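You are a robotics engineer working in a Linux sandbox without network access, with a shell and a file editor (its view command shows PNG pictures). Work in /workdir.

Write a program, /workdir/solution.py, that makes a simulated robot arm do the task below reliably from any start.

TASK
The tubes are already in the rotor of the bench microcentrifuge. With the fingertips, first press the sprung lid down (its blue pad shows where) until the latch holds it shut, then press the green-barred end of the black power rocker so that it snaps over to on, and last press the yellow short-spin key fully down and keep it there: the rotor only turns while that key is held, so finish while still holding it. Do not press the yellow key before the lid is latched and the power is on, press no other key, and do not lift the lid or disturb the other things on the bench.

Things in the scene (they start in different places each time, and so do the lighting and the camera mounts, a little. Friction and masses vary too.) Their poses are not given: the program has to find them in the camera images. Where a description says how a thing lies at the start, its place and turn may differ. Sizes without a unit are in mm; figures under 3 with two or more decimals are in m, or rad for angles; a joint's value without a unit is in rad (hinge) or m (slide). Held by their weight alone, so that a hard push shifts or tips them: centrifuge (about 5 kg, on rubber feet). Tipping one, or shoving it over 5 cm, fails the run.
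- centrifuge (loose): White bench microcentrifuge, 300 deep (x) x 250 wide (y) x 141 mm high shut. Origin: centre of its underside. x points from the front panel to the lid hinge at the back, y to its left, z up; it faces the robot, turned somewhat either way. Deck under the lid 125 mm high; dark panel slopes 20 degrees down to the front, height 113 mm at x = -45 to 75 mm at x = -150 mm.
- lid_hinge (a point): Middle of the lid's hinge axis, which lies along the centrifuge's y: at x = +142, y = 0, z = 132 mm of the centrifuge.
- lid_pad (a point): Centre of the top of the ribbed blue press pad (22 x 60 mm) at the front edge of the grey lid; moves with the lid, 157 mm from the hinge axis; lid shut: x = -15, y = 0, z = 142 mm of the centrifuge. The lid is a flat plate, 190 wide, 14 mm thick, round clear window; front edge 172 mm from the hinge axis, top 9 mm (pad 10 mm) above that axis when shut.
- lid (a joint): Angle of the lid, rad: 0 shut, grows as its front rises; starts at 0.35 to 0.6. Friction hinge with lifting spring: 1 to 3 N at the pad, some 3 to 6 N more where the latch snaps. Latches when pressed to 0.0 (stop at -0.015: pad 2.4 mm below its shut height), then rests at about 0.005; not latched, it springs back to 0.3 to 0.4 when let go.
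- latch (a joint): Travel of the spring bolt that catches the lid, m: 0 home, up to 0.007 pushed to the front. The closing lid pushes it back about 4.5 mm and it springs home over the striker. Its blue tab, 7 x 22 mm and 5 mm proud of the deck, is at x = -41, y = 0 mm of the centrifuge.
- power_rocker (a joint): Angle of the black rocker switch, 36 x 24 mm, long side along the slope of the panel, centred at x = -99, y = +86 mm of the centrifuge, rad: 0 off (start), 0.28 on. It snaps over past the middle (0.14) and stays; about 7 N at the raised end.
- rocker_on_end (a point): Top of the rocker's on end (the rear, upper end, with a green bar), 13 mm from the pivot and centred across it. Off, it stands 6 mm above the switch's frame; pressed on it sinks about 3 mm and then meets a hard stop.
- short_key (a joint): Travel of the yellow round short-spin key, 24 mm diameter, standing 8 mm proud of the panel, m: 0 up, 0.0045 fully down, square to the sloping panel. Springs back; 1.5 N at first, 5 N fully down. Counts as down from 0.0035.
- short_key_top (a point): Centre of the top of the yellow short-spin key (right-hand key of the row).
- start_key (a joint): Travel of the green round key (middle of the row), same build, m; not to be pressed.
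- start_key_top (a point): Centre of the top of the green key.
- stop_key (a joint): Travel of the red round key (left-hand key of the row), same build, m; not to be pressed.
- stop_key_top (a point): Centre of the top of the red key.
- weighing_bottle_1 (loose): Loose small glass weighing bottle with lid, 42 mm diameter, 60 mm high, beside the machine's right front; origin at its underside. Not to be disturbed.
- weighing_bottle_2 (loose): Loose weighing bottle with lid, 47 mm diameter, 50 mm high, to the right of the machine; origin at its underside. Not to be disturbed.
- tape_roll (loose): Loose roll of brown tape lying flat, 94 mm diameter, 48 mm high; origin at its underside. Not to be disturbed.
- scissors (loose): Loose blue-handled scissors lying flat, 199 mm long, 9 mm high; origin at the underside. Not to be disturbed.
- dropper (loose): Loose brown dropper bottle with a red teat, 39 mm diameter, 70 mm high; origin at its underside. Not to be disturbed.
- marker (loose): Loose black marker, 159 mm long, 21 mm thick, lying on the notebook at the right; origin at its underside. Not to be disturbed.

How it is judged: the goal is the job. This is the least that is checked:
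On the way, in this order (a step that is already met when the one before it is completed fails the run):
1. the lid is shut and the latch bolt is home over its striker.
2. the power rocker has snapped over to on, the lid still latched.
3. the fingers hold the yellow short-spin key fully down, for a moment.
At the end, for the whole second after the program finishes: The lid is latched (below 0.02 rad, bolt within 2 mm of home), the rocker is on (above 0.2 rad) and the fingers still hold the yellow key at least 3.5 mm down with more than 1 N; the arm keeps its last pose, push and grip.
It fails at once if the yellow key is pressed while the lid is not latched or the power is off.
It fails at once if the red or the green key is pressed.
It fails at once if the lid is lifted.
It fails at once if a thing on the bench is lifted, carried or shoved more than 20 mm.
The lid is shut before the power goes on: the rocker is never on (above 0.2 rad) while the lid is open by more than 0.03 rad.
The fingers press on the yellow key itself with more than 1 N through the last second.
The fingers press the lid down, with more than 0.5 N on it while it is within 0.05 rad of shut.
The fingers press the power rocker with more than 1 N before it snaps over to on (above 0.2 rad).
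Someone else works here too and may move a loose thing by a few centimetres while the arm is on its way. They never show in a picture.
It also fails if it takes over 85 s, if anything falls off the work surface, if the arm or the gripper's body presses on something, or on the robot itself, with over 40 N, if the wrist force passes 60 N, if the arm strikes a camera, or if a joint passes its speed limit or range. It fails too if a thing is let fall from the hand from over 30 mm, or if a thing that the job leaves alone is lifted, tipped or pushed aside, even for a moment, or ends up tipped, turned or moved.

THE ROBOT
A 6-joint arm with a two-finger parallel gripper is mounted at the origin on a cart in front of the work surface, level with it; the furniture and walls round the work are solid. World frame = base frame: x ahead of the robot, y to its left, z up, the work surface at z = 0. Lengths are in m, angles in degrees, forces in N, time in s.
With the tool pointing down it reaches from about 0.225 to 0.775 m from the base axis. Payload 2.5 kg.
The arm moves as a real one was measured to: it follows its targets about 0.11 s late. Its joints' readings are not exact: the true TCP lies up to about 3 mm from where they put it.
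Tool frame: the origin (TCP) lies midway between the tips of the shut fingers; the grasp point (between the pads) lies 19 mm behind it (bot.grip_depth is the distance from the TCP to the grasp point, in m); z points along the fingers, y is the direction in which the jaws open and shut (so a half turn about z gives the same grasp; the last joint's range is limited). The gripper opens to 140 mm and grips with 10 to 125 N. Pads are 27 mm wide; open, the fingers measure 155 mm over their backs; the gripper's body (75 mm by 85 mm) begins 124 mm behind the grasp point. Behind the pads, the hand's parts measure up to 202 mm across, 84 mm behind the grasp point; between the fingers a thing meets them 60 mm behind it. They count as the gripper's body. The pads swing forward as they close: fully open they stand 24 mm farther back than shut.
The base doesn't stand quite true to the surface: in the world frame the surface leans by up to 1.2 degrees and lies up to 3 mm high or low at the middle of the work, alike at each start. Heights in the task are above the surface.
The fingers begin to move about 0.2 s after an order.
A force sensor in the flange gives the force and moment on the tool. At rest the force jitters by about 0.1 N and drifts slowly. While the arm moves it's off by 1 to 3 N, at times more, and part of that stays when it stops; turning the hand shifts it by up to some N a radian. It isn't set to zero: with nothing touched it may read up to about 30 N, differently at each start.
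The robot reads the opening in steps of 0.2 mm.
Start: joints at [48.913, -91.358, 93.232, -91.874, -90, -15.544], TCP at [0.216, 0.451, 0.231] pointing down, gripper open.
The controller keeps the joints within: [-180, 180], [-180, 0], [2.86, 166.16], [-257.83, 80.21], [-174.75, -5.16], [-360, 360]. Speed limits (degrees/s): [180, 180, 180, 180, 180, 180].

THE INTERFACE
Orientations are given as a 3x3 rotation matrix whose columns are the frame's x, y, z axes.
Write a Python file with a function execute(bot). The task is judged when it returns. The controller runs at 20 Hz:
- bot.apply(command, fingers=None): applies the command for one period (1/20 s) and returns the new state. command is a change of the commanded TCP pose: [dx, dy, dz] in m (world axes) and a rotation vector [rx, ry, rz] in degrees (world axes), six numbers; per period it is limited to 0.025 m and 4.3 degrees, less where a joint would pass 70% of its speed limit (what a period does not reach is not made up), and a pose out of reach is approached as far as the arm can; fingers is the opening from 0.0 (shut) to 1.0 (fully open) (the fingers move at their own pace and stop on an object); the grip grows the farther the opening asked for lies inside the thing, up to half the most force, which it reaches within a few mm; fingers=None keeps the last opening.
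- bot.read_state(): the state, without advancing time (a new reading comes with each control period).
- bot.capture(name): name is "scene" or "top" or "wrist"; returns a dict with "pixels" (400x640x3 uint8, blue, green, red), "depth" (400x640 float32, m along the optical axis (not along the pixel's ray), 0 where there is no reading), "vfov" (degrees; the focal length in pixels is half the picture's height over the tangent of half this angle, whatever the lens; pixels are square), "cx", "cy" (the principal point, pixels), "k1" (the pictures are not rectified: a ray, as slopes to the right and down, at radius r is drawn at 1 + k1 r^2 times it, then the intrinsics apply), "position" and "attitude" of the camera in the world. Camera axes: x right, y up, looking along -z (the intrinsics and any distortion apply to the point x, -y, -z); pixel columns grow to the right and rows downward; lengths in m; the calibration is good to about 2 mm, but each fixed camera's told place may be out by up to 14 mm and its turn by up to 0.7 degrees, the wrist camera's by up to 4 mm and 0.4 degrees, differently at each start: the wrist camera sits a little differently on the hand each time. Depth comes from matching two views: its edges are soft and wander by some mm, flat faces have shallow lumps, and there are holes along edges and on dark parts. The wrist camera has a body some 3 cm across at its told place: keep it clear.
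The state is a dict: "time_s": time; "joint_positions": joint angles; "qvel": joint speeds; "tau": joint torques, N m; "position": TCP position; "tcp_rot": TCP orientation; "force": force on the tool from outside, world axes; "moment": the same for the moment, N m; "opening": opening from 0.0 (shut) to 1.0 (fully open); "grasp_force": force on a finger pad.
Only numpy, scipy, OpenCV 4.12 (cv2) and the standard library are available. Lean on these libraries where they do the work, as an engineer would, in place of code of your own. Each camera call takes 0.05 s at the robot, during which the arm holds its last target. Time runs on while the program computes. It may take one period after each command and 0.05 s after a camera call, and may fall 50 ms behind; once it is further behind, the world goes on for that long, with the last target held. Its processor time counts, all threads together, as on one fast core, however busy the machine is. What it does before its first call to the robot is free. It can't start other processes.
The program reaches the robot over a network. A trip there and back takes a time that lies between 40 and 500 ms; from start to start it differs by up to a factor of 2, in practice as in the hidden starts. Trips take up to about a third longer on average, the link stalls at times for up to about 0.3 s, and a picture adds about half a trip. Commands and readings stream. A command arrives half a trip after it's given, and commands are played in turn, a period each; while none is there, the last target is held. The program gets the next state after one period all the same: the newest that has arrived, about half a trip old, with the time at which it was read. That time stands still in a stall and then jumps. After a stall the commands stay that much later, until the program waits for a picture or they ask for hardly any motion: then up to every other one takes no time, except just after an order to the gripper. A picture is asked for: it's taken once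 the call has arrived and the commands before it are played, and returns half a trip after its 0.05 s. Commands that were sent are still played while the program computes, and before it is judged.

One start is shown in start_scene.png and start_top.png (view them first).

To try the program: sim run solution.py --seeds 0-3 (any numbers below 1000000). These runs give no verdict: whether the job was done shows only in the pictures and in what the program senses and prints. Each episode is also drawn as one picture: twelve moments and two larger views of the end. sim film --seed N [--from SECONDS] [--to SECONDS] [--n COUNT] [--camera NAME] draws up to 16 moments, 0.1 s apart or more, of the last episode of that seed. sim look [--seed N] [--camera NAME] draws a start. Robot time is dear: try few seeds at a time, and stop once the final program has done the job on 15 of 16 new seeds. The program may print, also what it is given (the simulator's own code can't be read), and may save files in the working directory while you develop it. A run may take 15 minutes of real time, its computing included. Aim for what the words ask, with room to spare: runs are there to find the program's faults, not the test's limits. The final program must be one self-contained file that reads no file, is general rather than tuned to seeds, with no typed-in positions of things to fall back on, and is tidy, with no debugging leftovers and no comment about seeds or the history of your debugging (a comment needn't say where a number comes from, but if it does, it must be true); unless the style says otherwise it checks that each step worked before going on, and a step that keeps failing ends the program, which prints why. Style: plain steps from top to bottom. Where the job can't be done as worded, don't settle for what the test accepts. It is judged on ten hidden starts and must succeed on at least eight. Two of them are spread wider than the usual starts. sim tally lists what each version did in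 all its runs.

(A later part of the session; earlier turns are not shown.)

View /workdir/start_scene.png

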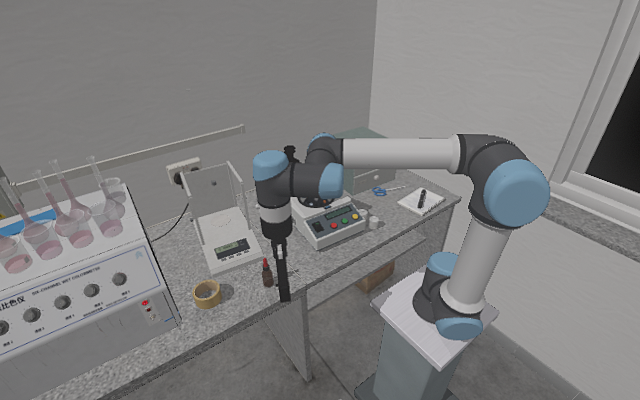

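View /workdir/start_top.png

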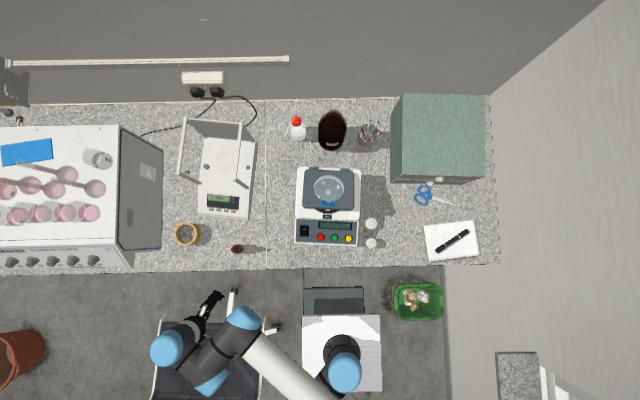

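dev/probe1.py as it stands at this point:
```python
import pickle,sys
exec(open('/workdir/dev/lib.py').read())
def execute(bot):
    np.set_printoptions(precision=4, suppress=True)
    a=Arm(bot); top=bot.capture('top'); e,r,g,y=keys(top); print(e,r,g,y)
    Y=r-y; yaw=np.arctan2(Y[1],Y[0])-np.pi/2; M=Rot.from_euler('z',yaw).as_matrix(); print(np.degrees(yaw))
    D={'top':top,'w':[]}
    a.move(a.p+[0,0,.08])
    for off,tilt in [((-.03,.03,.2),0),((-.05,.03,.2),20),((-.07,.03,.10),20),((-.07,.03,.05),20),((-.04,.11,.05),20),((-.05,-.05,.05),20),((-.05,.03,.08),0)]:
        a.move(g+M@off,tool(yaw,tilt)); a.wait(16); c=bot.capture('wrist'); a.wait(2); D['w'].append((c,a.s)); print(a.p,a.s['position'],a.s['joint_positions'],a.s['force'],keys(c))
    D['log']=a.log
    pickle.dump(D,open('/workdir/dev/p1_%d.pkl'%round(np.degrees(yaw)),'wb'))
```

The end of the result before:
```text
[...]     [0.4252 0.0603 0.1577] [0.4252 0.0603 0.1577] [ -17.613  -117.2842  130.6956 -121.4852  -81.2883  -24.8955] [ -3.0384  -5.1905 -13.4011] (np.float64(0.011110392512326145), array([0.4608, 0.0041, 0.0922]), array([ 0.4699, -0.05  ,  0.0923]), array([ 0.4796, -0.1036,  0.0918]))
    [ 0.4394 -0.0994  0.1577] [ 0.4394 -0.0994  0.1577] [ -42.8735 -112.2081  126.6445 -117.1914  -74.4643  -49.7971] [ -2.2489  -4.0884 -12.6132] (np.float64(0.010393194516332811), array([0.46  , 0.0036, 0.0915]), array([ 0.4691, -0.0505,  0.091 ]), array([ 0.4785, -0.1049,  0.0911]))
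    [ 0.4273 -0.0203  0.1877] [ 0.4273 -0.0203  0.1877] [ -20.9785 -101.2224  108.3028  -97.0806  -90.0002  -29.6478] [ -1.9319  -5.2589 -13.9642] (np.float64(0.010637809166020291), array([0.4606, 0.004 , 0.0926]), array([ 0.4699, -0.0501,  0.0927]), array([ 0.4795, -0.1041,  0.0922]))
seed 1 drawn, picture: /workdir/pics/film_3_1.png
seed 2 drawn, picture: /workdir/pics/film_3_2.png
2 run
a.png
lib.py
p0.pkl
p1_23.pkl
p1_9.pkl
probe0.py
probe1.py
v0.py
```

```bash
cd /workdir; cat > dev/v1.py <<'E'
import pickle,cv2,numpy as np
def dv(z,a,b): 
    im=cv2.applyColorMap(np.clip((z-a)/(b-a)*255,0,255).astype('uint8'),cv2.COLORMAP_TURBO); im[z==0]=0; return im
A=pickle.load(open('dev/p1_23.pkl','rb'));B=pickle.load(open('dev/p1_9.pkl','rb'))
cv2.imwrite('dev/a.png',np.vstack([np.hstack([A['w'][i][0]['pixels'],B['w'][i][0]['pixels']]) for i in (0,1,2)]))
cv2.imwrite('dev/b.png',np.vstack([np.hstack([B['w'][i][0]['pixels'],dv(B['w'][i][0]['depth'],.18,.36)]) for i in (3,4,5)]))
E
python3 dev/v1.py
```

View /workdir/dev/a.png

View /workdir/dev/b.png

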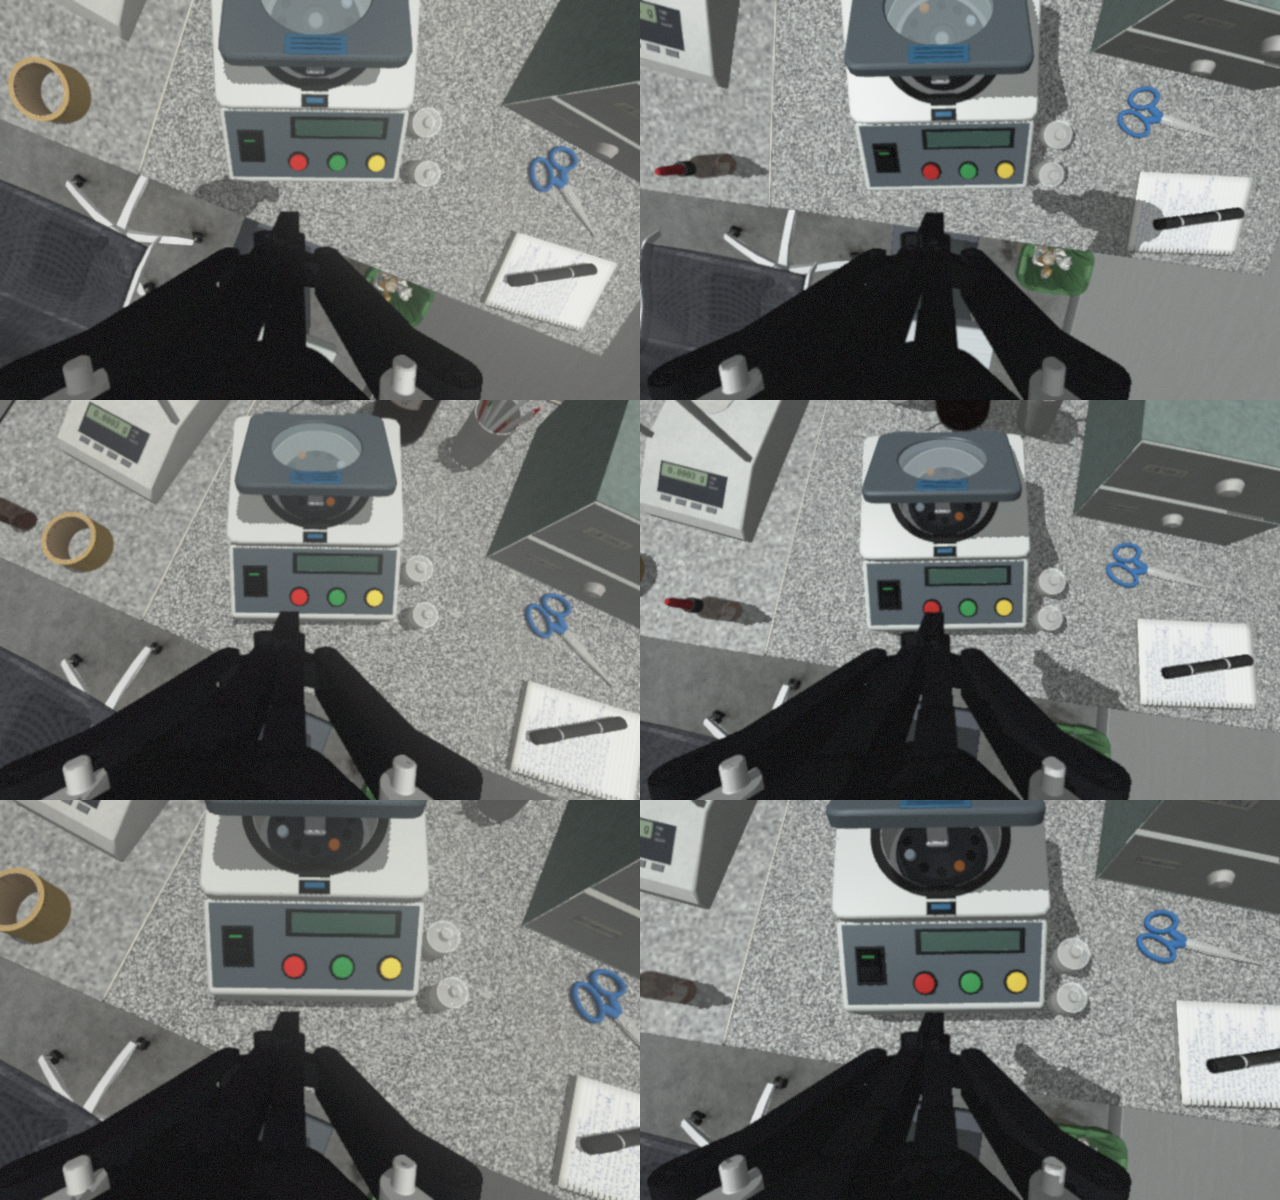

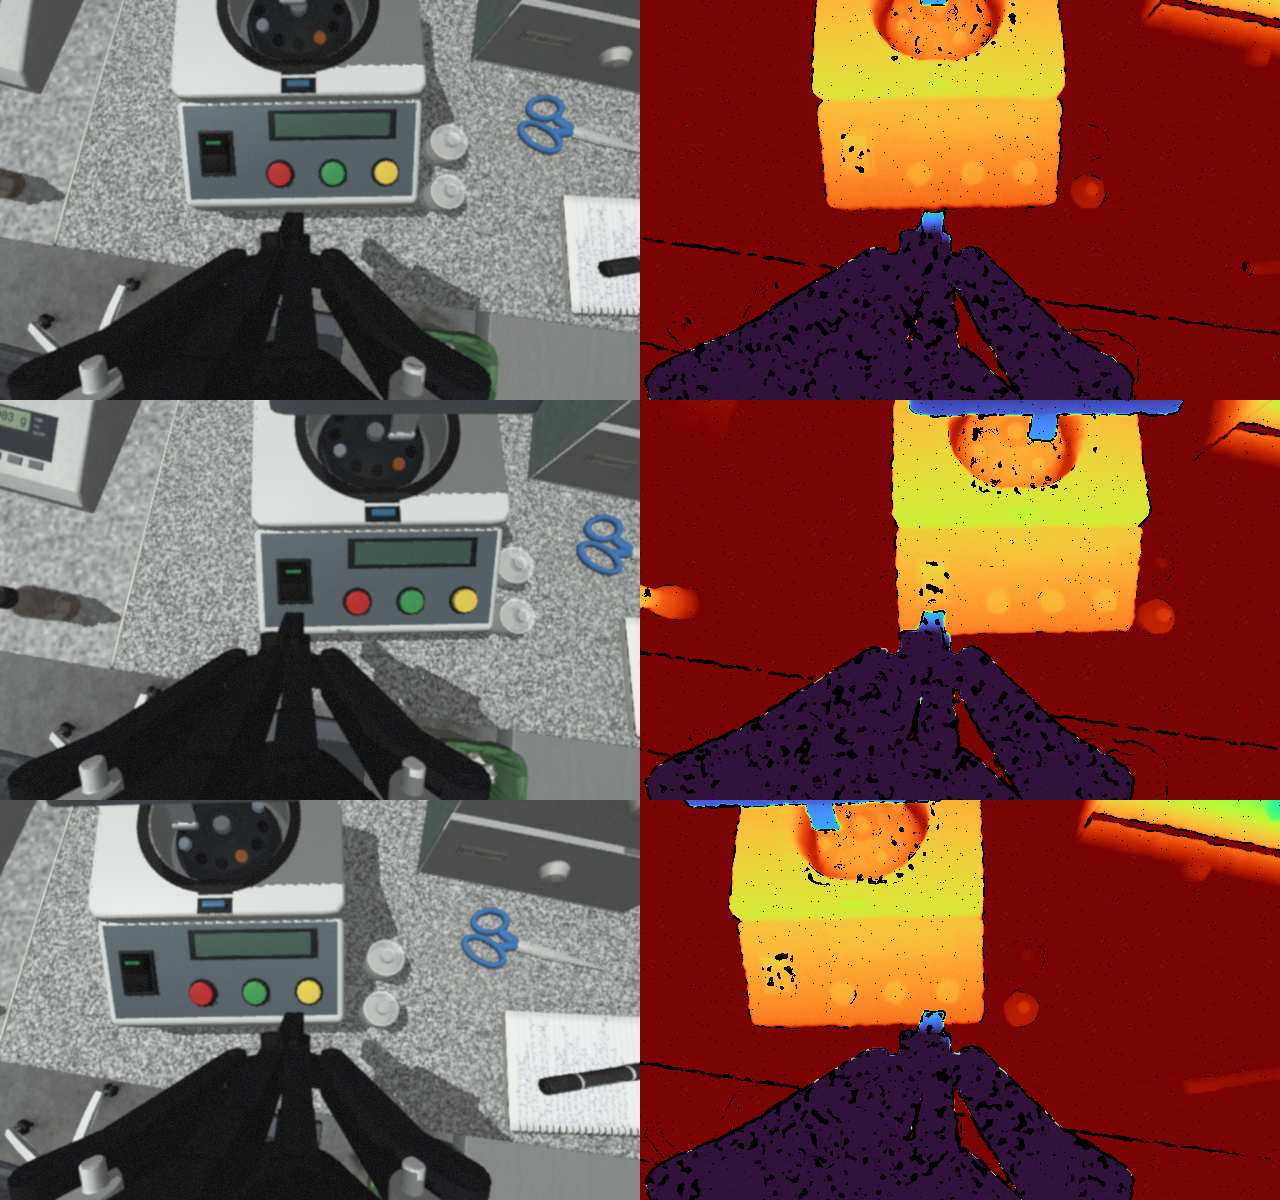

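```bash
cd /workdir; cat > dev/v2.py <<'E'
import pickle
exec(open('dev/lib.py').read())
np.set_printoptions(precision=1, suppress=True,linewidth=200)
for f in ('p1_23','p1_9'):
  D=pickle.load(open(f'dev/{f}.pkl','rb'))
  for c,s in D['w']:
    e,r,g,y=keys(c); Y=(r-y)/np.linalg.norm(r-y); X=np.cross(Y,[0,0,1]); X/=np.linalg.norm(X); M=np.c_[X,Y,np.cross(X,Y)]
    P=pts(c,c['depth']>0); L=(P-g)@M
    m=(L[:,0]>-.015)&(L[:,0]<.06)&(L[:,1]>-.07)&(L[:,1]<.095)&(abs(L[:,2]+.008-L[:,0]*.364)<.004)
    Q=L[m]; k=np.linalg.lstsq(np.c_[Q[:,:2],np.ones(len(Q))],Q[:,2],rcond=None)[0]
    m=(L[:,0]>.08)&(L[:,0]<.11)&(abs(L[:,1]-.035)<.11)&(abs(L[:,2]-.033)<.006)
    print('slope',np.degrees(np.arctan(k[:2])),round(k[2]*1e3,1),'deck',round(np.median(L[m,2])*1e3,1),'len',round(np.linalg.norm(r-y)*1e3,1), 'blue',[(((b[0]-g)@M*1e3),int(b[1])) for b in blobs(c,'blue',25) if np.linalg.norm(b[0]-g)<.2][:5],'green',[(((b[0]-g)@M*1e3),int(b[1])) for b in blobs(c,'green',5) if np.linalg.norm(b[0]-g)<.2])
    T=(P-s['position'])@s['tcp_rot']*1e3; m=(abs(T[:,1])<15)&(abs(T[:,0]-13)<15)&(T[:,2]>-35)&(T[:,2]<15); T=T[m]
    print('   tip x',np.percentile(T[:,0],[5,50,95]),'y',np.percentile(T[T[:,2]>-20,1],[2,50,98]),'z',np.percentile(T[:,2],[90,98,100]), 'cam',(c['position']-s['position'])@s['tcp_rot']*1e3)
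  c=D['w'][0][0]; h=cv2.cvtColor(c['pixels'],cv2.COLOR_BGR2HSV)
  print(h[44,300:330:3].tolist(), h[162,[290,298,328,337,365,376]].tolist(), h[170,[290,298,328,337,365,376]].tolist(),h[170,270],h[128,330],h[138,330])
A=pickle.load(open('dev/p1_23.pkl','rb'));B=pickle.load(open('dev/p1_9.pkl','rb'))
z=lambda im: cv2.resize(im[110:250,190:330],None,fx=4,fy=4,interpolation=cv2.INTER_NEAREST)
cv2.imwrite('dev/a.png',np.hstack([cv2.convertScaleAbs(z(D['w'][3][0]['pixels']),alpha=2) for D in (A,B)]))
E
python3 dev/v2.py
```

View /workdir/dev/a.png

```text
slope [20.2 -0.4] -6.8 deck 30.2 len 109.0 blue [(array([122.5,  32.9, 110.8]), 1193), (array([79.8, 33.5, 34.4]), 90)] green [(array([ 29. , 118.9,  12.2]), 19), (array([0., 0., 0.]), 216)]
   tip x [ 4.2 12.1 12.7] y [-11.   -1.4   5.6] z [-4.6  6.3 14.6] cam [  69.6   19.2 -224.1]
slope [20.4  0. ] -7.0 deck 30.4 len 109.2 blue [(array([123.1,  32.9, 110.6]), 581), (array([79.3, 32.6, 34.7]), 70)] green [(array([ 29.3, 119. ,  13.1]), 27), (array([0., 0., 0.]), 216)]
   tip x [ 3.9 12.3 13. ] y [-12.   -0.6   5.5] z [-3.6  5.5 11.9] cam [  69.6   19.2 -224.1]
slope [20.4 -0.1] -7.0 deck 30.3 len 109.2 blue [(array([80.4, 32.6, 34.2]), 119)] green [(array([ 30. , 118.7,  13.6]), 38), (array([0., 0., 0.]), 353)]
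   tip x [ 4.9 12.3 13. ] y [-11.   -1.4   5.8] z [-5.2  6.4 14.2] cam [  69.6   19.2 -224.1]
slope [20.4 -0.3] -7.2 deck 30.1 len 109.4 blue [(array([79.7, 32.3, 34.5]), 164)] green [(array([ 29.8, 118.7,  13.5]), 59), (array([0., 0., 0.]), 481)]
   tip x [ 3.3 12.3 12.9] y [-13.   -1.6   6.1] z [-4.5  9.8 14.7] cam [  69.6   19.2 -224.1]
slope [20.6 -0.3] -7.3 deck 30.0 len 108.7 blue [(array([79.9, 32.2, 34.4]), 171)] green [(array([ 30.1, 117.9,  13.7]), 48), (array([0., 0., 0.]), 488)]
   tip x [ 4.9 12.1 12.8] y [-11.8  -0.7   5.8] z [-1.9  5.1 14.8] cam [  69.6   19.2 -224.1]
slope [20.5 -0.2] -7.1 deck 30.1 len 108.7 blue [(array([80. , 32.9, 34.5]), 193)] green [(array([ 29.6, 119. ,  13.6]), 78), (array([0., 0., 0.]), 523)]
   tip x [ 3.9 12.1 12.8] y [-10.4  -1.6   5.2] z [-1.6  8.1 13.4] cam [  69.6   19.2 -224.1]
slope [20.6 -0.3] -7.0 deck 30.0 len 108.8 blue [(array([79.4, 32.8, 34.7]), 202)] green [(array([ 29. , 118.6,  13. ]), 61), (array([0., 0., 0.]), 435)]
   tip x [ 5.1 12.4 13.3] y [-9.7 -0.8  5.2] z [-3.9  3.2 11.6] cam [  69.6   19.2 -224.1]
[[103, 124, 125], [102, 117, 126], [102, 114, 114], [103, 115, 113], [101, 112, 114], [103, 111, 120], [103, 112, 121], [103, 102, 108], [102, 107, 110], [103, 106, 108]] [[1, 160, 164], [1, 175, 201], [65, 64, 76], [66, 128, 151], [102, 16, 79], [26, 145, 230]] [[101, 28, 102], [0, 127, 142], [98, 28, 102], [67, 104, 132], [95, 26, 108], [25, 141, 220]] [100  30 102] [78 49 94] [90 21 73]
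slope [20.5 -0.1] -6.5 deck 30.8 len 109.9 blue [(array([131.4,  33.2, 126.2]), 1091), (array([79.8, 33.1, 35.1]), 112)] green [(array([ 29.2, 119.4,  14.3]), 30), (array([0., 0., 0.]), 224)]
   tip x [ 4.1 10.8 11.5] y [-6.9  2.   8.9] z [-4.5  3.9 13.9] cam [  69.6   19.2 -224.1]
slope [20.4 -0.9] -6.3 deck 30.9 len 109.5 blue [(array([130.7,  40. , 125.3]), 536), (array([79.1, 36.4, 34.2]), 95)] green [(array([ 27. , 120.8,  11.1]), 27), (array([0., 0., 0.]), 227)]
   tip x [ 3.4 11.  11.7] y [-8.1  2.9  9. ] z [-1.4  7.2 13.5] cam [  69.6   19.2 -224.1]
slope [20.4 -0.2] -6.9 deck 30.6 len 109.6 blue [(array([128.1,  33.1, 128.8]), 551), (array([80.8, 33. , 34.9]), 146)] green [(array([ 30.1, 119. ,  13.9]), 50), (array([0., 0., 0.]), 357)]
   tip x [ 3.9 10.6 11.1] y [-7.9  3.6  9.2] z [-3.3  3.5 13.1] cam [  69.6   19.2 -224.1]
slope [20.4 -0.4] -6.9 deck 30.5 len 109.8 blue [(array([80.6, 33.4, 34.3]), 196)] green [(array([ 30.5, 119.2,  13.4]), 60), (array([0., 0., 0.]), 470)]
   tip x [ 2.9 10.7 11.4] y [-7.5  1.7  8.7] z [-2.3 11.  14.8] cam [  69.6   19.2 -224.1]
slope [20.5 -0.3] -6.9 deck 30.6 len 109.3 blue [(array([80.3, 32.5, 34.8]), 213)] green [(array([ 30.3, 118.3,  13.6]), 61), (array([0., 0., 0.]), 486)]
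   tip x [ 2.  10.5 11.4] y [-7.1  2.6  9.4] z [-1.1  8.4 14.1] cam [  69.6   19.2 -224.1]
slope [20.4 -0.2] -6.8 deck 30.7 len 110.0 blue [(array([80. , 33.1, 34.9]), 193)] green [(array([ 30. , 120. ,  13.7]), 59), (array([0., 0., 0.]), 463)]
   tip x [ 5.8 10.8 11.7] y [-8.1  2.4  9. ] z [-2.2  4.3 11.1] cam [  69.6   19.2 -224.1]
slope [20.4 -0.2] -6.9 deck 30.3 len 109.7 blue [(array([79.3, 32.3, 34.5]), 225)] green [(array([ 29. , 119.8,  13.4]), 52), (array([0., 0., 0.]), 414)]
   tip x [ 3.7 10.7 11.3] y [-6.9  3.8  8.7] z [-3.5  7.9 11.9] cam [  69.6   19.2 -224.1]
[[101, 61, 150], [101, 66, 146], [102, 81, 138], [102, 89, 137], [102, 95, 129], [102, 107, 126], [102, 123, 131], [102, 127, 130], [103, 122, 134], [103, 121, 133]] [[105, 11, 46], [100, 39, 97], [74, 82, 53], [102, 44, 99], [25, 135, 100], [99, 41, 100]] [[1, 187, 176], [1, 188, 110], [67, 147, 144], [78, 50, 51], [26, 158, 218], [103, 36, 100]] [99 41 99] [93 35 65] [80 80 83]
```

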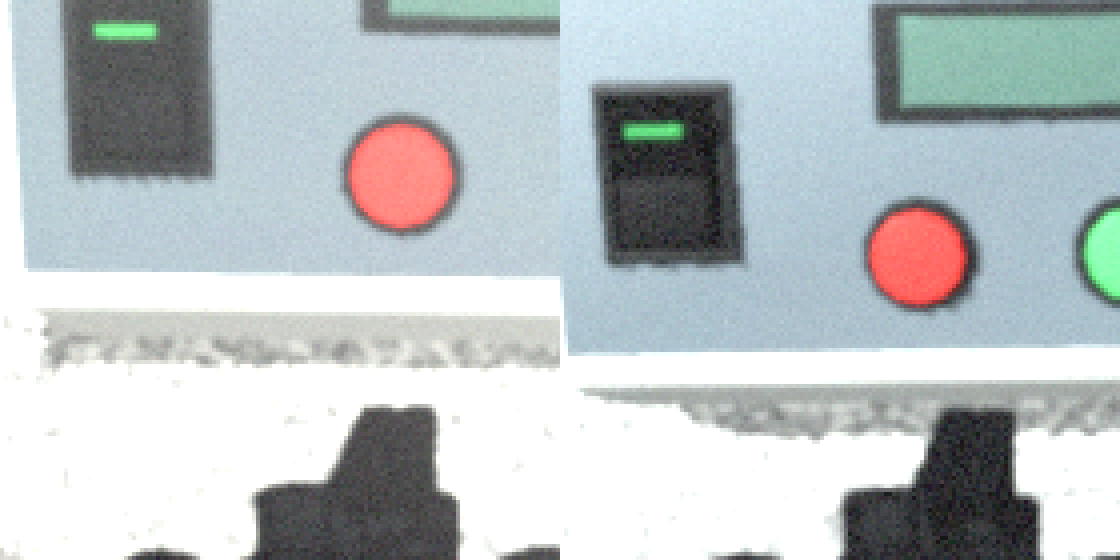

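```bash
cd /workdir; cat > dev/probe2.py <<'E'
import pickle,sys
exec(open('/workdir/dev/lib.py').read())
def execute(bot):
    np.set_printoptions(precision=4, suppress=True)
    a=Arm(bot); D={'w':[],'press':[]}
    def loc(n):
        c=bot.capture(n); D['w'].append(c); e,r,g,y=keys(c); Y=(r-y)/np.linalg.norm(r-y); X=np.cross(Y,[0,0,1]); X/=np.linalg.norm(X); M=np.c_[X,Y,np.cross(X,Y)]
        o=(r+g+y)/3-M@[-.121,-.033,.0945]; print(a.s['time_s'],o,np.degrees(np.arctan2(X[1],X[0]))); return o,M
    def go(p,tilt,v=.25): a.move(o+M@p,M@tool(0,tilt),v)
    def press(maxd,F):
        a.wait(20); f0=np.mean([s['force'] for _,s in a.log[-5:]],0); d=a.R[:,2]; p0=a.p.copy(); i0=len(a.log); x=0
        while x<maxd and -(a.s['force']-f0)@d<F: x+=.00006; a.step(p0+d*x)
        a.wait(24); D['press'].append(np.array([[s['time_s'],(p-p0)@d*1e3,(s['position']-p0)@d*1e3,*((s['force']-f0)@a.R),s['opening']] for p,s in a.log[i0:]])); a.move(p0-d*.01,v=.05)
    o,M=loc('top'); a.move(a.p+[0,0,.07]); go([-.15,0,.29],0); a.wait(8); o,M=loc('wrist')
    arc=lambda t: np.array([.142+.008-.157*np.cos(t)+.01*np.sin(t),0,.132+.157*np.sin(t)+.01*np.cos(t)])
    go(arc(.8),0); R=a.R
    for u in np.linspace(0,1,50): u=u*u*(3-2*u); a.step(o+M@arc(.8-u*.755))
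    press(.016,11); go(arc(.8),0)
    s_=np.array([np.cos(.349),0,np.sin(.349)]); n_=np.array([-s_[2],0,s_[0]])
    vr=np.array([-.121,.086,.0945])-.03*s_+.03*n_
    go(vr,20); a.wait(8); o,M=loc('wrist')
    t=np.array([-.099,.086,.0934])+.0215*s_
    go(t+.03*n_,20); go(t+.018*n_,20,.05); press(.018,12)
    go(t+.03*n_,20); go(vr,20); a.wait(8); o,M=loc('wrist')
    t=np.array([-.121,-.088,.0945]); go(t-.03*s_+.03*n_,20); a.wait(8); o,M=loc('wrist')
    go(t+.02*n_,20);go(t+.006*n_,20,.05); a.wait(8); D['w'].append(bot.capture('wrist')); press(.018,11)
    D['log']=a.log
    pickle.dump(D,open('/workdir/dev/p2.pkl','wb'))
E
sim run dev/probe2.py --seeds 3; python3 -c "
import pickle,numpy as np
np.set_printoptions(precision=2,suppress=True,threshold=99999)
D=pickle.load(open('dev/p2.pkl','rb'))
for p in D['press']: print(p[::5]); print()
"
```

```text
seed 3: ran (68.38 s)
  peaks (forces smoothed over 0.04 s; joint_speed as a share of its limit): {'wrist_N': 27.3, 'joint_speed': 0.32}
  printed:
    0.0 [ 0.5621 -0.0093  0.0078] -9.030752765116857
    4.3583 [ 0.5626 -0.0027  0.0044] -8.874482164467436
    27.9083 [ 0.5622 -0.0005  0.0042] -8.726609928427088
    46.7167 [ 0.5622 -0.0008  0.0042] -8.706478398006404
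    48.775 [ 0.5598 -0.0038  0.0038] -9.040225699035023
seed 3 drawn, picture: /workdir/pics/film_4_3.png
1 run
[[  9.95   0.06  -0.1   -0.09   0.2    0.01  -0.  ]
 [ 10.22   0.36  -0.1   -0.11   0.08   0.04  -0.  ]
 [ 10.47   0.66  -0.1   -0.28  -0.11   0.07  -0.  ]
 [ 10.69   0.96   0.13  -0.1    0.03   0.06  -0.  ]
 [ 10.91   1.26   0.38   0.02  -0.    -0.13  -0.  ]
 [ 11.22   1.56   0.75  -0.31  -0.16   0.07  -0.  ]
 [ 11.44   1.86   0.97  -0.28  -0.06   0.65  -0.  ]
 [ 11.75   2.16   1.33  -0.6    0.17   0.65  -0.  ]
 [ 11.99   2.46   1.58  -0.95  -0.19  -0.98  -0.  ]
 [ 12.13   2.76   1.63  -1.23  -0.28  -1.41  -0.  ]
 [ 12.46   3.06   2.06  -1.89   0.14  -2.53  -0.  ]
 [ 12.72   3.36   2.37  -2.29  -0.07  -2.59  -0.  ]
 [ 12.97   3.66   2.7   -2.92  -0.18  -2.42  -0.  ]
 [ 13.25   3.96   3.05  -2.77  -0.19  -3.    -0.  ]
 [ 13.49   4.26   3.28  -3.08  -0.42  -3.05  -0.  ]
 [ 13.71   4.56   3.57  -3.24  -0.29  -2.98  -0.  ]
 [ 13.96   4.86   3.89  -3.53  -0.62  -3.5   -0.  ]
 [ 14.18   5.16   4.11  -3.77  -0.48  -3.71  -0.  ]
 [ 14.42   5.46   4.44  -4.07  -0.26  -3.99  -0.  ]
 [ 14.71   5.76   4.81  -4.89  -0.6   -3.62  -0.  ]
 [ 14.93   6.06   5.07  -5.04  -0.37  -4.12  -0.  ]
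 [ 15.22   6.36   5.41  -5.25  -0.21  -4.35  -0.  ]
 [ 15.45   6.66   5.54  -5.38  -0.14  -4.31  -0.  ]
 [ 15.71   6.96   5.99  -4.14  -0.09  -3.65  -0.  ]
 [ 15.97   7.26   6.34  -2.84  -0.06  -2.84  -0.  ]
 [ 16.18   7.56   6.64  -2.57   0.36  -2.31  -0.  ]
 [ 16.5    7.86   7.    -2.31   0.2   -1.84  -0.  ]
 [ 16.71   8.16   7.3   -2.22   0.38  -1.54  -0.  ]
 [ 16.88   8.46   7.52  -2.14   0.32  -0.69  -0.  ]
 [ 17.25   8.76   7.97  -1.8   -0.33  -0.99  -0.  ]
 [ 17.51   9.06   8.2   -1.31  -0.07  -0.54  -0.  ]
 [ 17.76   9.36   8.6   -0.81  -0.61  -0.58  -0.  ]
 [ 18.     9.66   8.86  -0.7   -0.52  -0.38  -0.  ]
 [ 18.23   9.96   9.04  -0.59  -0.25  -0.6   -0.  ]
 [ 18.49  10.26   9.48   0.32   0.39  -0.21  -0.  ]
 [ 18.73  10.56   9.78   0.4   -0.39  -0.08  -0.  ]
 [ 18.94  10.86   9.97   0.67  -0.12   0.08  -0.  ]
 [ 19.23  11.16  10.32   0.28   0.14   0.91  -0.  ]
 [ 19.51  11.46  10.73   0.9    0.47   1.03  -0.  ]
 [ 19.72  11.76  11.03   1.29  -0.     0.96  -0.  ]
 [ 19.94  12.06  11.32   1.51  -0.15   1.2   -0.  ]
 [ 20.24  12.36  11.65   1.58  -0.1    2.31  -0.  ]
 [ 20.47  12.66  11.93   2.05   0.07   2.39  -0.  ]
 [ 20.68  12.96  12.07   1.43   0.16   0.45   0.  ]
 [ 20.98  13.26  12.31   1.05  -0.06  -0.03   0.  ]
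 [ 21.25  13.56  12.61   0.99   0.51  -0.08   0.  ]
 [ 21.48  13.86  13.     1.21   0.38   0.27   0.  ]
 [ 21.67  14.16  13.24   0.83   0.04  -0.15   0.  ]
 [ 21.87  14.46  13.47   0.75   0.49  -0.16   0.  ]
 [ 22.25  14.76  13.95   0.67  -0.05   0.     0.  ]
 [ 22.48  15.06  14.22   0.42  -0.06  -0.34   0.  ]
 [ 22.76  15.36  14.55   0.53   0.02  -0.56   0.  ]
 [ 22.99  15.66  14.73   0.16  -0.05  -0.57   0.  ]
 [ 23.26  15.96  14.99  -0.34  -0.16  -2.01   0.  ]
 [ 23.45  16.02  15.09  -1.95  -0.29  -5.33   0.  ]
 [ 23.72  16.02  15.19  -3.52  -0.38  -8.79   0.  ]
 [ 23.95  16.02  15.23  -4.35  -0.3  -10.65   0.  ]
 [ 24.19  16.02  15.22  -4.01  -0.47 -10.33   0.  ]
 [ 24.43  16.02  15.23  -4.38  -0.28 -10.46   0.  ]]

[[ 30.68   0.06   0.01  -0.13  -0.13   0.05   0.  ]
 [ 30.96   0.36   0.01  -0.08  -0.15  -0.07   0.  ]
 [ 31.21   0.66   0.01  -0.17  -0.1    0.15   0.  ]
 [ 31.46   0.96   0.27   0.04  -0.16   0.02   0.  ]
 [ 31.67   1.26   0.51  -0.11  -0.14   0.09   0.  ]
 [ 31.88   1.56   0.83  -0.19  -0.25  -0.28   0.  ]
 [ 32.18   1.86   1.11  -0.29  -0.42   0.27   0.  ]
 [ 32.44   2.16   1.45  -0.74  -0.03  -0.39   0.  ]
 [ 32.69   2.46   1.7   -0.4    0.13  -0.04   0.  ]
 [ 32.83   2.76   1.83  -0.65   0.27  -0.27   0.  ]
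 [ 33.19   3.06   2.37  -0.7   -0.08  -0.17   0.  ]
 [ 33.45   3.36   2.64  -0.11  -0.15  -0.18   0.  ]
 [ 33.72   3.66   2.97  -0.47  -0.32  -0.26   0.  ]
 [ 33.96   3.96   3.29  -0.37  -0.46  -0.12   0.  ]
 [ 34.2    4.26   3.57  -0.24  -0.55   0.04   0.  ]
 [ 34.47   4.56   3.9   -0.22  -0.86  -0.06   0.  ]
 [ 34.7    4.86   4.15  -0.02  -0.88   0.1    0.  ]
 [ 34.96   5.16   4.48   0.12  -0.86   0.08   0.  ]
 [ 35.2    5.46   4.8   -0.05  -0.57   0.35   0.  ]
 [ 35.45   5.76   4.99  -0.16  -0.57  -0.15   0.  ]
 [ 35.69   6.06   5.39   0.08  -0.5   -0.34   0.  ]
 [ 35.95   6.36   5.7    0.15  -0.18  -0.18   0.  ]
 [ 36.19   6.66   5.96  -0.18  -0.32   0.09   0.  ]
 [ 36.41   6.96   6.21  -0.34  -0.33  -0.26   0.  ]
 [ 36.72   7.26   6.58  -0.23  -0.48  -0.15   0.  ]
 [ 36.91   7.56   6.8   -0.31  -0.55  -0.13   0.  ]
 [ 37.2    7.86   7.15   0.07  -0.91   0.09   0.  ]
 [ 37.43   8.16   7.36   0.42  -0.25  -0.36   0.  ]
 [ 37.62   8.46   7.63   0.36  -0.38  -0.08   0.  ]
 [ 37.9    8.76   8.02   0.01  -0.54  -0.33   0.  ]
 [ 38.18   9.06   8.38  -0.23  -0.46  -0.32   0.  ]
 [ 38.46   9.36   8.65  -0.07  -0.29  -0.29   0.  ]
 [ 38.72   9.66   8.97  -0.11  -0.09  -0.36   0.  ]
 [ 38.91   9.96   9.24  -0.36  -0.04  -0.83   0.  ]
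 [ 39.19  10.26   9.48  -1.16   0.05  -4.04   0.  ]
 [ 39.42  10.56   9.66  -1.86  -0.13  -6.66   0.  ]
 [ 39.71  10.86   9.98  -0.78   0.17  -5.36   0.  ]
 [ 39.96  11.16  10.26  -0.46   0.24  -5.45   0.  ]
 [ 40.17  11.46  10.5    0.09  -0.08  -4.62   0.  ]
 [ 40.46  11.76  10.8    0.96   0.22  -4.24   0.  ]
 [ 40.59  12.06  10.93   0.96   0.27  -4.     0.  ]
 [ 40.96  12.36  11.38   1.29  -0.17  -3.59   0.  ]
 [ 41.21  12.66  11.65   1.88  -0.05  -2.84   0.  ]
 [ 41.46  12.96  12.06   1.54  -0.12  -2.24  -0.  ]
 [ 41.63  13.26  12.36   0.05  -0.71  -1.    -0.  ]
 [ 41.95  13.56  12.87  -0.6   -0.4   -0.97  -0.  ]
 [ 42.22  13.86  13.2   -0.59   0.07  -0.34  -0.  ]
 [ 42.47  14.16  13.5   -0.59  -0.1   -0.03   0.  ]
 [ 42.68  14.46  13.76  -0.5   -0.61  -0.26   0.  ]
 [ 42.91  14.76  13.99  -1.17  -0.1   -1.56   0.  ]
 [ 43.18  15.06  14.17  -3.3   -0.18  -9.05   0.  ]
 [ 43.46  15.18  14.31  -6.01   0.72 -14.69   0.  ]
 [ 43.67  15.18  14.41  -7.87   1.27 -19.63   0.  ]
 [ 43.95  15.18  14.5   -9.93   1.37 -23.78   0.  ]
 [ 44.17  15.18  14.49  -9.72   1.14 -23.69   0.  ]
 [ 44.42  15.18  14.5   -9.91   1.3  -23.62   0.  ]]

[[ 52.79   0.06  -0.    -0.18   0.08   0.52   0.  ]
 [ 53.     0.36   0.    -0.06   0.04   0.13   0.  ]
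 [ 53.27   0.66   0.     0.4    0.05   0.04   0.  ]
 [ 53.52   0.96   0.24  -0.45   0.16   0.51   0.  ]
 [ 53.75   1.26   0.53  -0.13   0.04   0.33   0.  ]
 [ 54.01   1.56   0.85  -0.34  -0.12  -0.04   0.  ]
 [ 54.25   1.86   1.13  -0.1    0.57  -0.     0.  ]
 [ 54.53   2.16   1.48  -0.08   0.35  -0.25   0.  ]
 [ 54.77   2.46   1.75   0.31   0.09  -0.06   0.  ]
 [ 54.97   2.76   2.02  -0.01   0.31  -0.21   0.  ]
 [ 55.28   3.06   2.41  -0.14   0.48  -0.2    0.  ]
 [ 55.5    3.36   2.6   -0.46   0.54  -0.34   0.  ]
 [ 55.78   3.66   2.97  -0.47   0.37  -0.71   0.  ]
 [ 56.03   3.96   3.28   0.02   0.24  -0.54   0.  ]
 [ 56.28   4.26   3.59  -0.31   0.36  -0.03   0.  ]
 [ 56.55   4.56   3.89  -0.57   0.68   0.25   0.  ]
 [ 56.73   4.86   4.11  -0.     0.66   0.23   0.  ]
 [ 57.05   5.16   4.48   0.     0.74  -0.06   0.  ]
 [ 57.27   5.46   4.8    0.3    0.35   0.07   0.  ]
 [ 57.52   5.76   5.08   0.25   0.37   0.22   0.  ]
 [ 57.78   6.06   5.27   0.25   0.08   0.09   0.  ]
 [ 57.96   6.36   5.47   0.27   0.31   0.29   0.  ]
 [ 58.23   6.66   5.9    0.16   0.11  -0.06   0.  ]
 [ 58.54   6.96   6.29   0.26   0.13  -0.01   0.  ]
 [ 58.73   7.26   6.55  -0.08   0.27   0.22   0.  ]
 [ 59.01   7.56   6.88  -0.5   -0.08   0.52   0.  ]
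 [ 59.3    7.86   7.22  -0.23   0.4    0.34   0.  ]
 [ 59.46   8.16   7.42  -0.63   0.44   0.27   0.  ]
 [ 59.66   8.46   7.66   0.28   0.1    0.07   0.  ]
 [ 59.95   8.76   7.99  -0.24  -0.09  -0.3    0.  ]
 [ 60.21   9.06   8.27  -0.09  -0.28   0.25   0.  ]
 [ 60.52   9.36   8.6   -0.29   0.03  -0.02   0.  ]
 [ 60.8    9.66   8.91  -0.55   0.19  -1.68   0.  ]
 [ 61.03   9.96   9.25  -0.9   -0.11  -2.     0.  ]
 [ 61.23  10.26   9.49  -0.89   0.17  -2.33   0.  ]
 [ 61.53  10.56   9.83  -0.89  -0.03  -2.14   0.  ]
 [ 61.74  10.86  10.06  -0.64  -0.44  -2.44   0.  ]
 [ 62.04  11.16  10.42  -0.82  -0.18  -3.02   0.  ]
 [ 62.23  11.46  10.64  -1.05   0.03  -2.76   0.  ]
 [ 62.48  11.76  10.99  -1.3   -0.11  -3.25   0.  ]
 [ 62.66  12.06  11.21  -1.36   0.14  -3.53   0.  ]
 [ 63.05  12.36  11.54  -1.84  -0.29  -3.84   0.  ]
 [ 63.17  12.66  11.68  -1.79  -0.18  -4.4    0.  ]
 [ 63.47  12.96  12.12  -2.07  -0.17  -4.51   0.  ]
 [ 63.76  13.26  12.47  -1.92  -0.53  -4.4    0.  ]
 [ 64.03  13.56  12.78  -2.52  -0.11  -4.24   0.  ]
 [ 64.25  13.86  13.04  -2.31  -0.37  -4.75   0.  ]
 [ 64.54  14.16  13.38  -3.36  -0.5   -8.71   0.  ]
 [ 64.78  14.28  13.55  -6.35  -1.05 -14.98   0.  ]
 [ 65.03  14.28  13.72  -8.96  -1.61 -21.94   0.  ]
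 [ 65.26  14.28  13.81 -10.54  -1.74 -25.58   0.  ]
 [ 65.54  14.28  13.82 -10.44  -2.   -25.13   0.  ]
 [ 65.72  14.28  13.81 -10.49  -2.07 -25.44   0.  ]]
```

View /workdir/pics/film_4_3.png

```bash
cd /workdir; cat > dev/v3.py <<'E'
import pickle
exec(open('dev/lib.py').read())
np.set_printoptions(precision=1, suppress=True,linewidth=200)
D=pickle.load(open('dev/p2.pkl','rb'))
cv2.imwrite('dev/a.png',np.vstack([np.hstack([D['w'][i]['pixels'],D['w'][i+1]['pixels']]) for i in (2,4)]))
for c in D['w'][1:5]:
    e,r,g,y=keys(c); Y=(r-y)/np.linalg.norm(r-y); X=np.cross(Y,[0,0,1]); X/=np.linalg.norm(X); M=np.c_[X,Y,np.cross(X,Y)]
    print('blue',[(((b[0]-g)@M*1e3),int(b[1])) for b in blobs(c,'blue',25) if np.linalg.norm(b[0]-g)<.2][:5],'green',[(((b[0]-g)@M*1e3),int(b[1])) for b in blobs(c,'green',5) if np.linalg.norm(b[0]-g)<.2])
    P=pts(c,c['depth']>0); L=(P-g)@M+[-.121,-.033,.0945]
    m=(L[:,0]>-.015)&(L[:,0]<.06)&(L[:,1]>-.07)&(L[:,1]<.095)
    Q=L-[-.099,.086,.0934]; s=Q@[.94,0,.342]; n=Q@[-.342,0,.94]
    print([round(np.median(n[(abs(Q[:,1])<.008)&(abs(s-k*.004)<.002)])*1e3,1) for k in range(-7,9)])
    T=(P-c['position']); 
E
python3 dev/v3.py
```

View /workdir/dev/a.png

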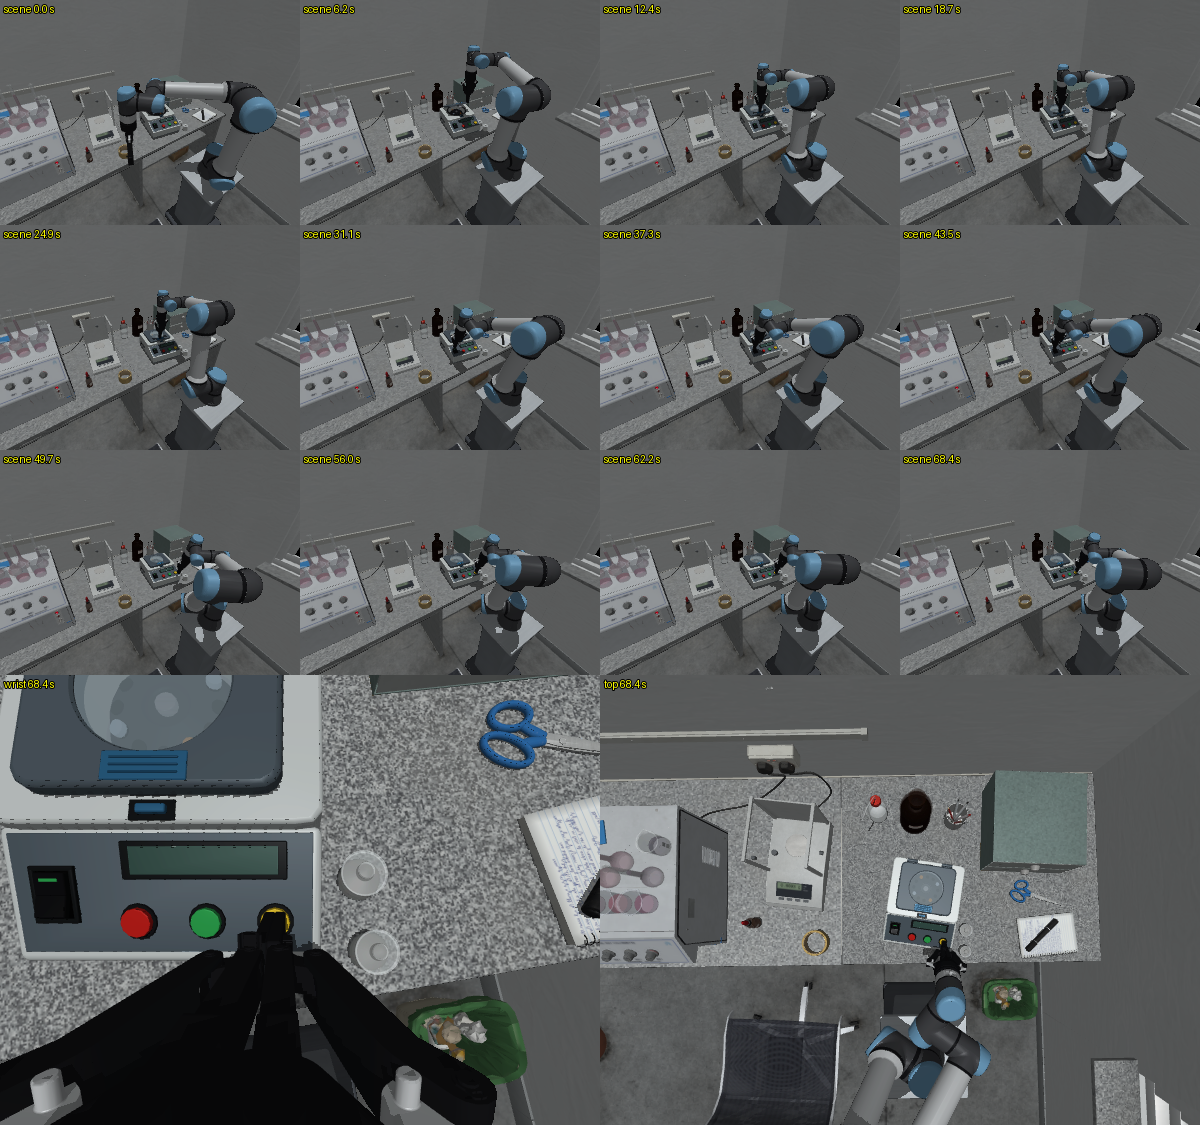

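```text
blue [(array([132.4,  31.9, 127.1]), 1168), (array([79.5, 32.7, 34.3]), 101)] green [(array([ 28.7, 119.1,  13.8]), 39), (array([0., 0., 0.]), 224)]
[np.float64(2.3), np.float64(3.0), np.float64(5.4), np.float64(7.4), np.float64(7.7), np.float64(8.5), np.float64(8.3), np.float64(8.2), np.float64(9.5), np.float64(10.1), np.float64(11.9), np.float64(11.2), np.float64(4.3), np.float64(3.3), np.float64(2.0), np.float64(2.2)]
blue [(array([104.4,  31.8,  47.4]), 1998), (array([79.2, 32.2, 34.2]), 291)] green [(array([ 30.2, 117.3,  13.3]), 92), (array([0., 0., 0.]), 659)]
[np.float64(209.6), np.float64(1.7), np.float64(4.1), np.float64(5.7), np.float64(7.7), np.float64(7.6), np.float64(7.7), np.float64(7.4), np.float64(8.1), np.float64(9.3), np.float64(10.5), np.float64(11.3), np.float64(4.7), np.float64(2.9), np.float64(0.8), np.float64(0.8)]
blue [(array([104.4,  31.6,  47.4]), 2003), (array([79. , 32.1, 34.4]), 291)] green [(array([ 32.6, 117.4,  11. ]), 80), (array([0., 0., 0.]), 660)]
[np.float64(210.8), np.float64(2.1), np.float64(4.6), np.float64(8.1), np.float64(12.2), np.float64(11.0), np.float64(9.8), np.float64(8.5), np.float64(7.7), np.float64(7.6), np.float64(7.6), np.float64(7.7), np.float64(4.7), np.float64(3.2), np.float64(1.2), np.float64(1.1)]
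blue [(array([104.1,  33.2,  47.4]), 2004), (array([79.1, 33.3, 33.8]), 307)] green [(array([ 31.8, 118.8,  11. ]), 89), (array([0., 0., 0.]), 649)]
[np.float64(2.2), np.float64(2.2), np.float64(4.7), np.float64(9.9), np.float64(11.9), np.float64(10.5), np.float64(9.4), np.float64(8.4), np.float64(7.9), np.float64(7.6), np.float64(7.9), np.float64(7.8), np.float64(4.3), np.float64(2.1), np.float64(1.3), np.float64(1.1)]
```

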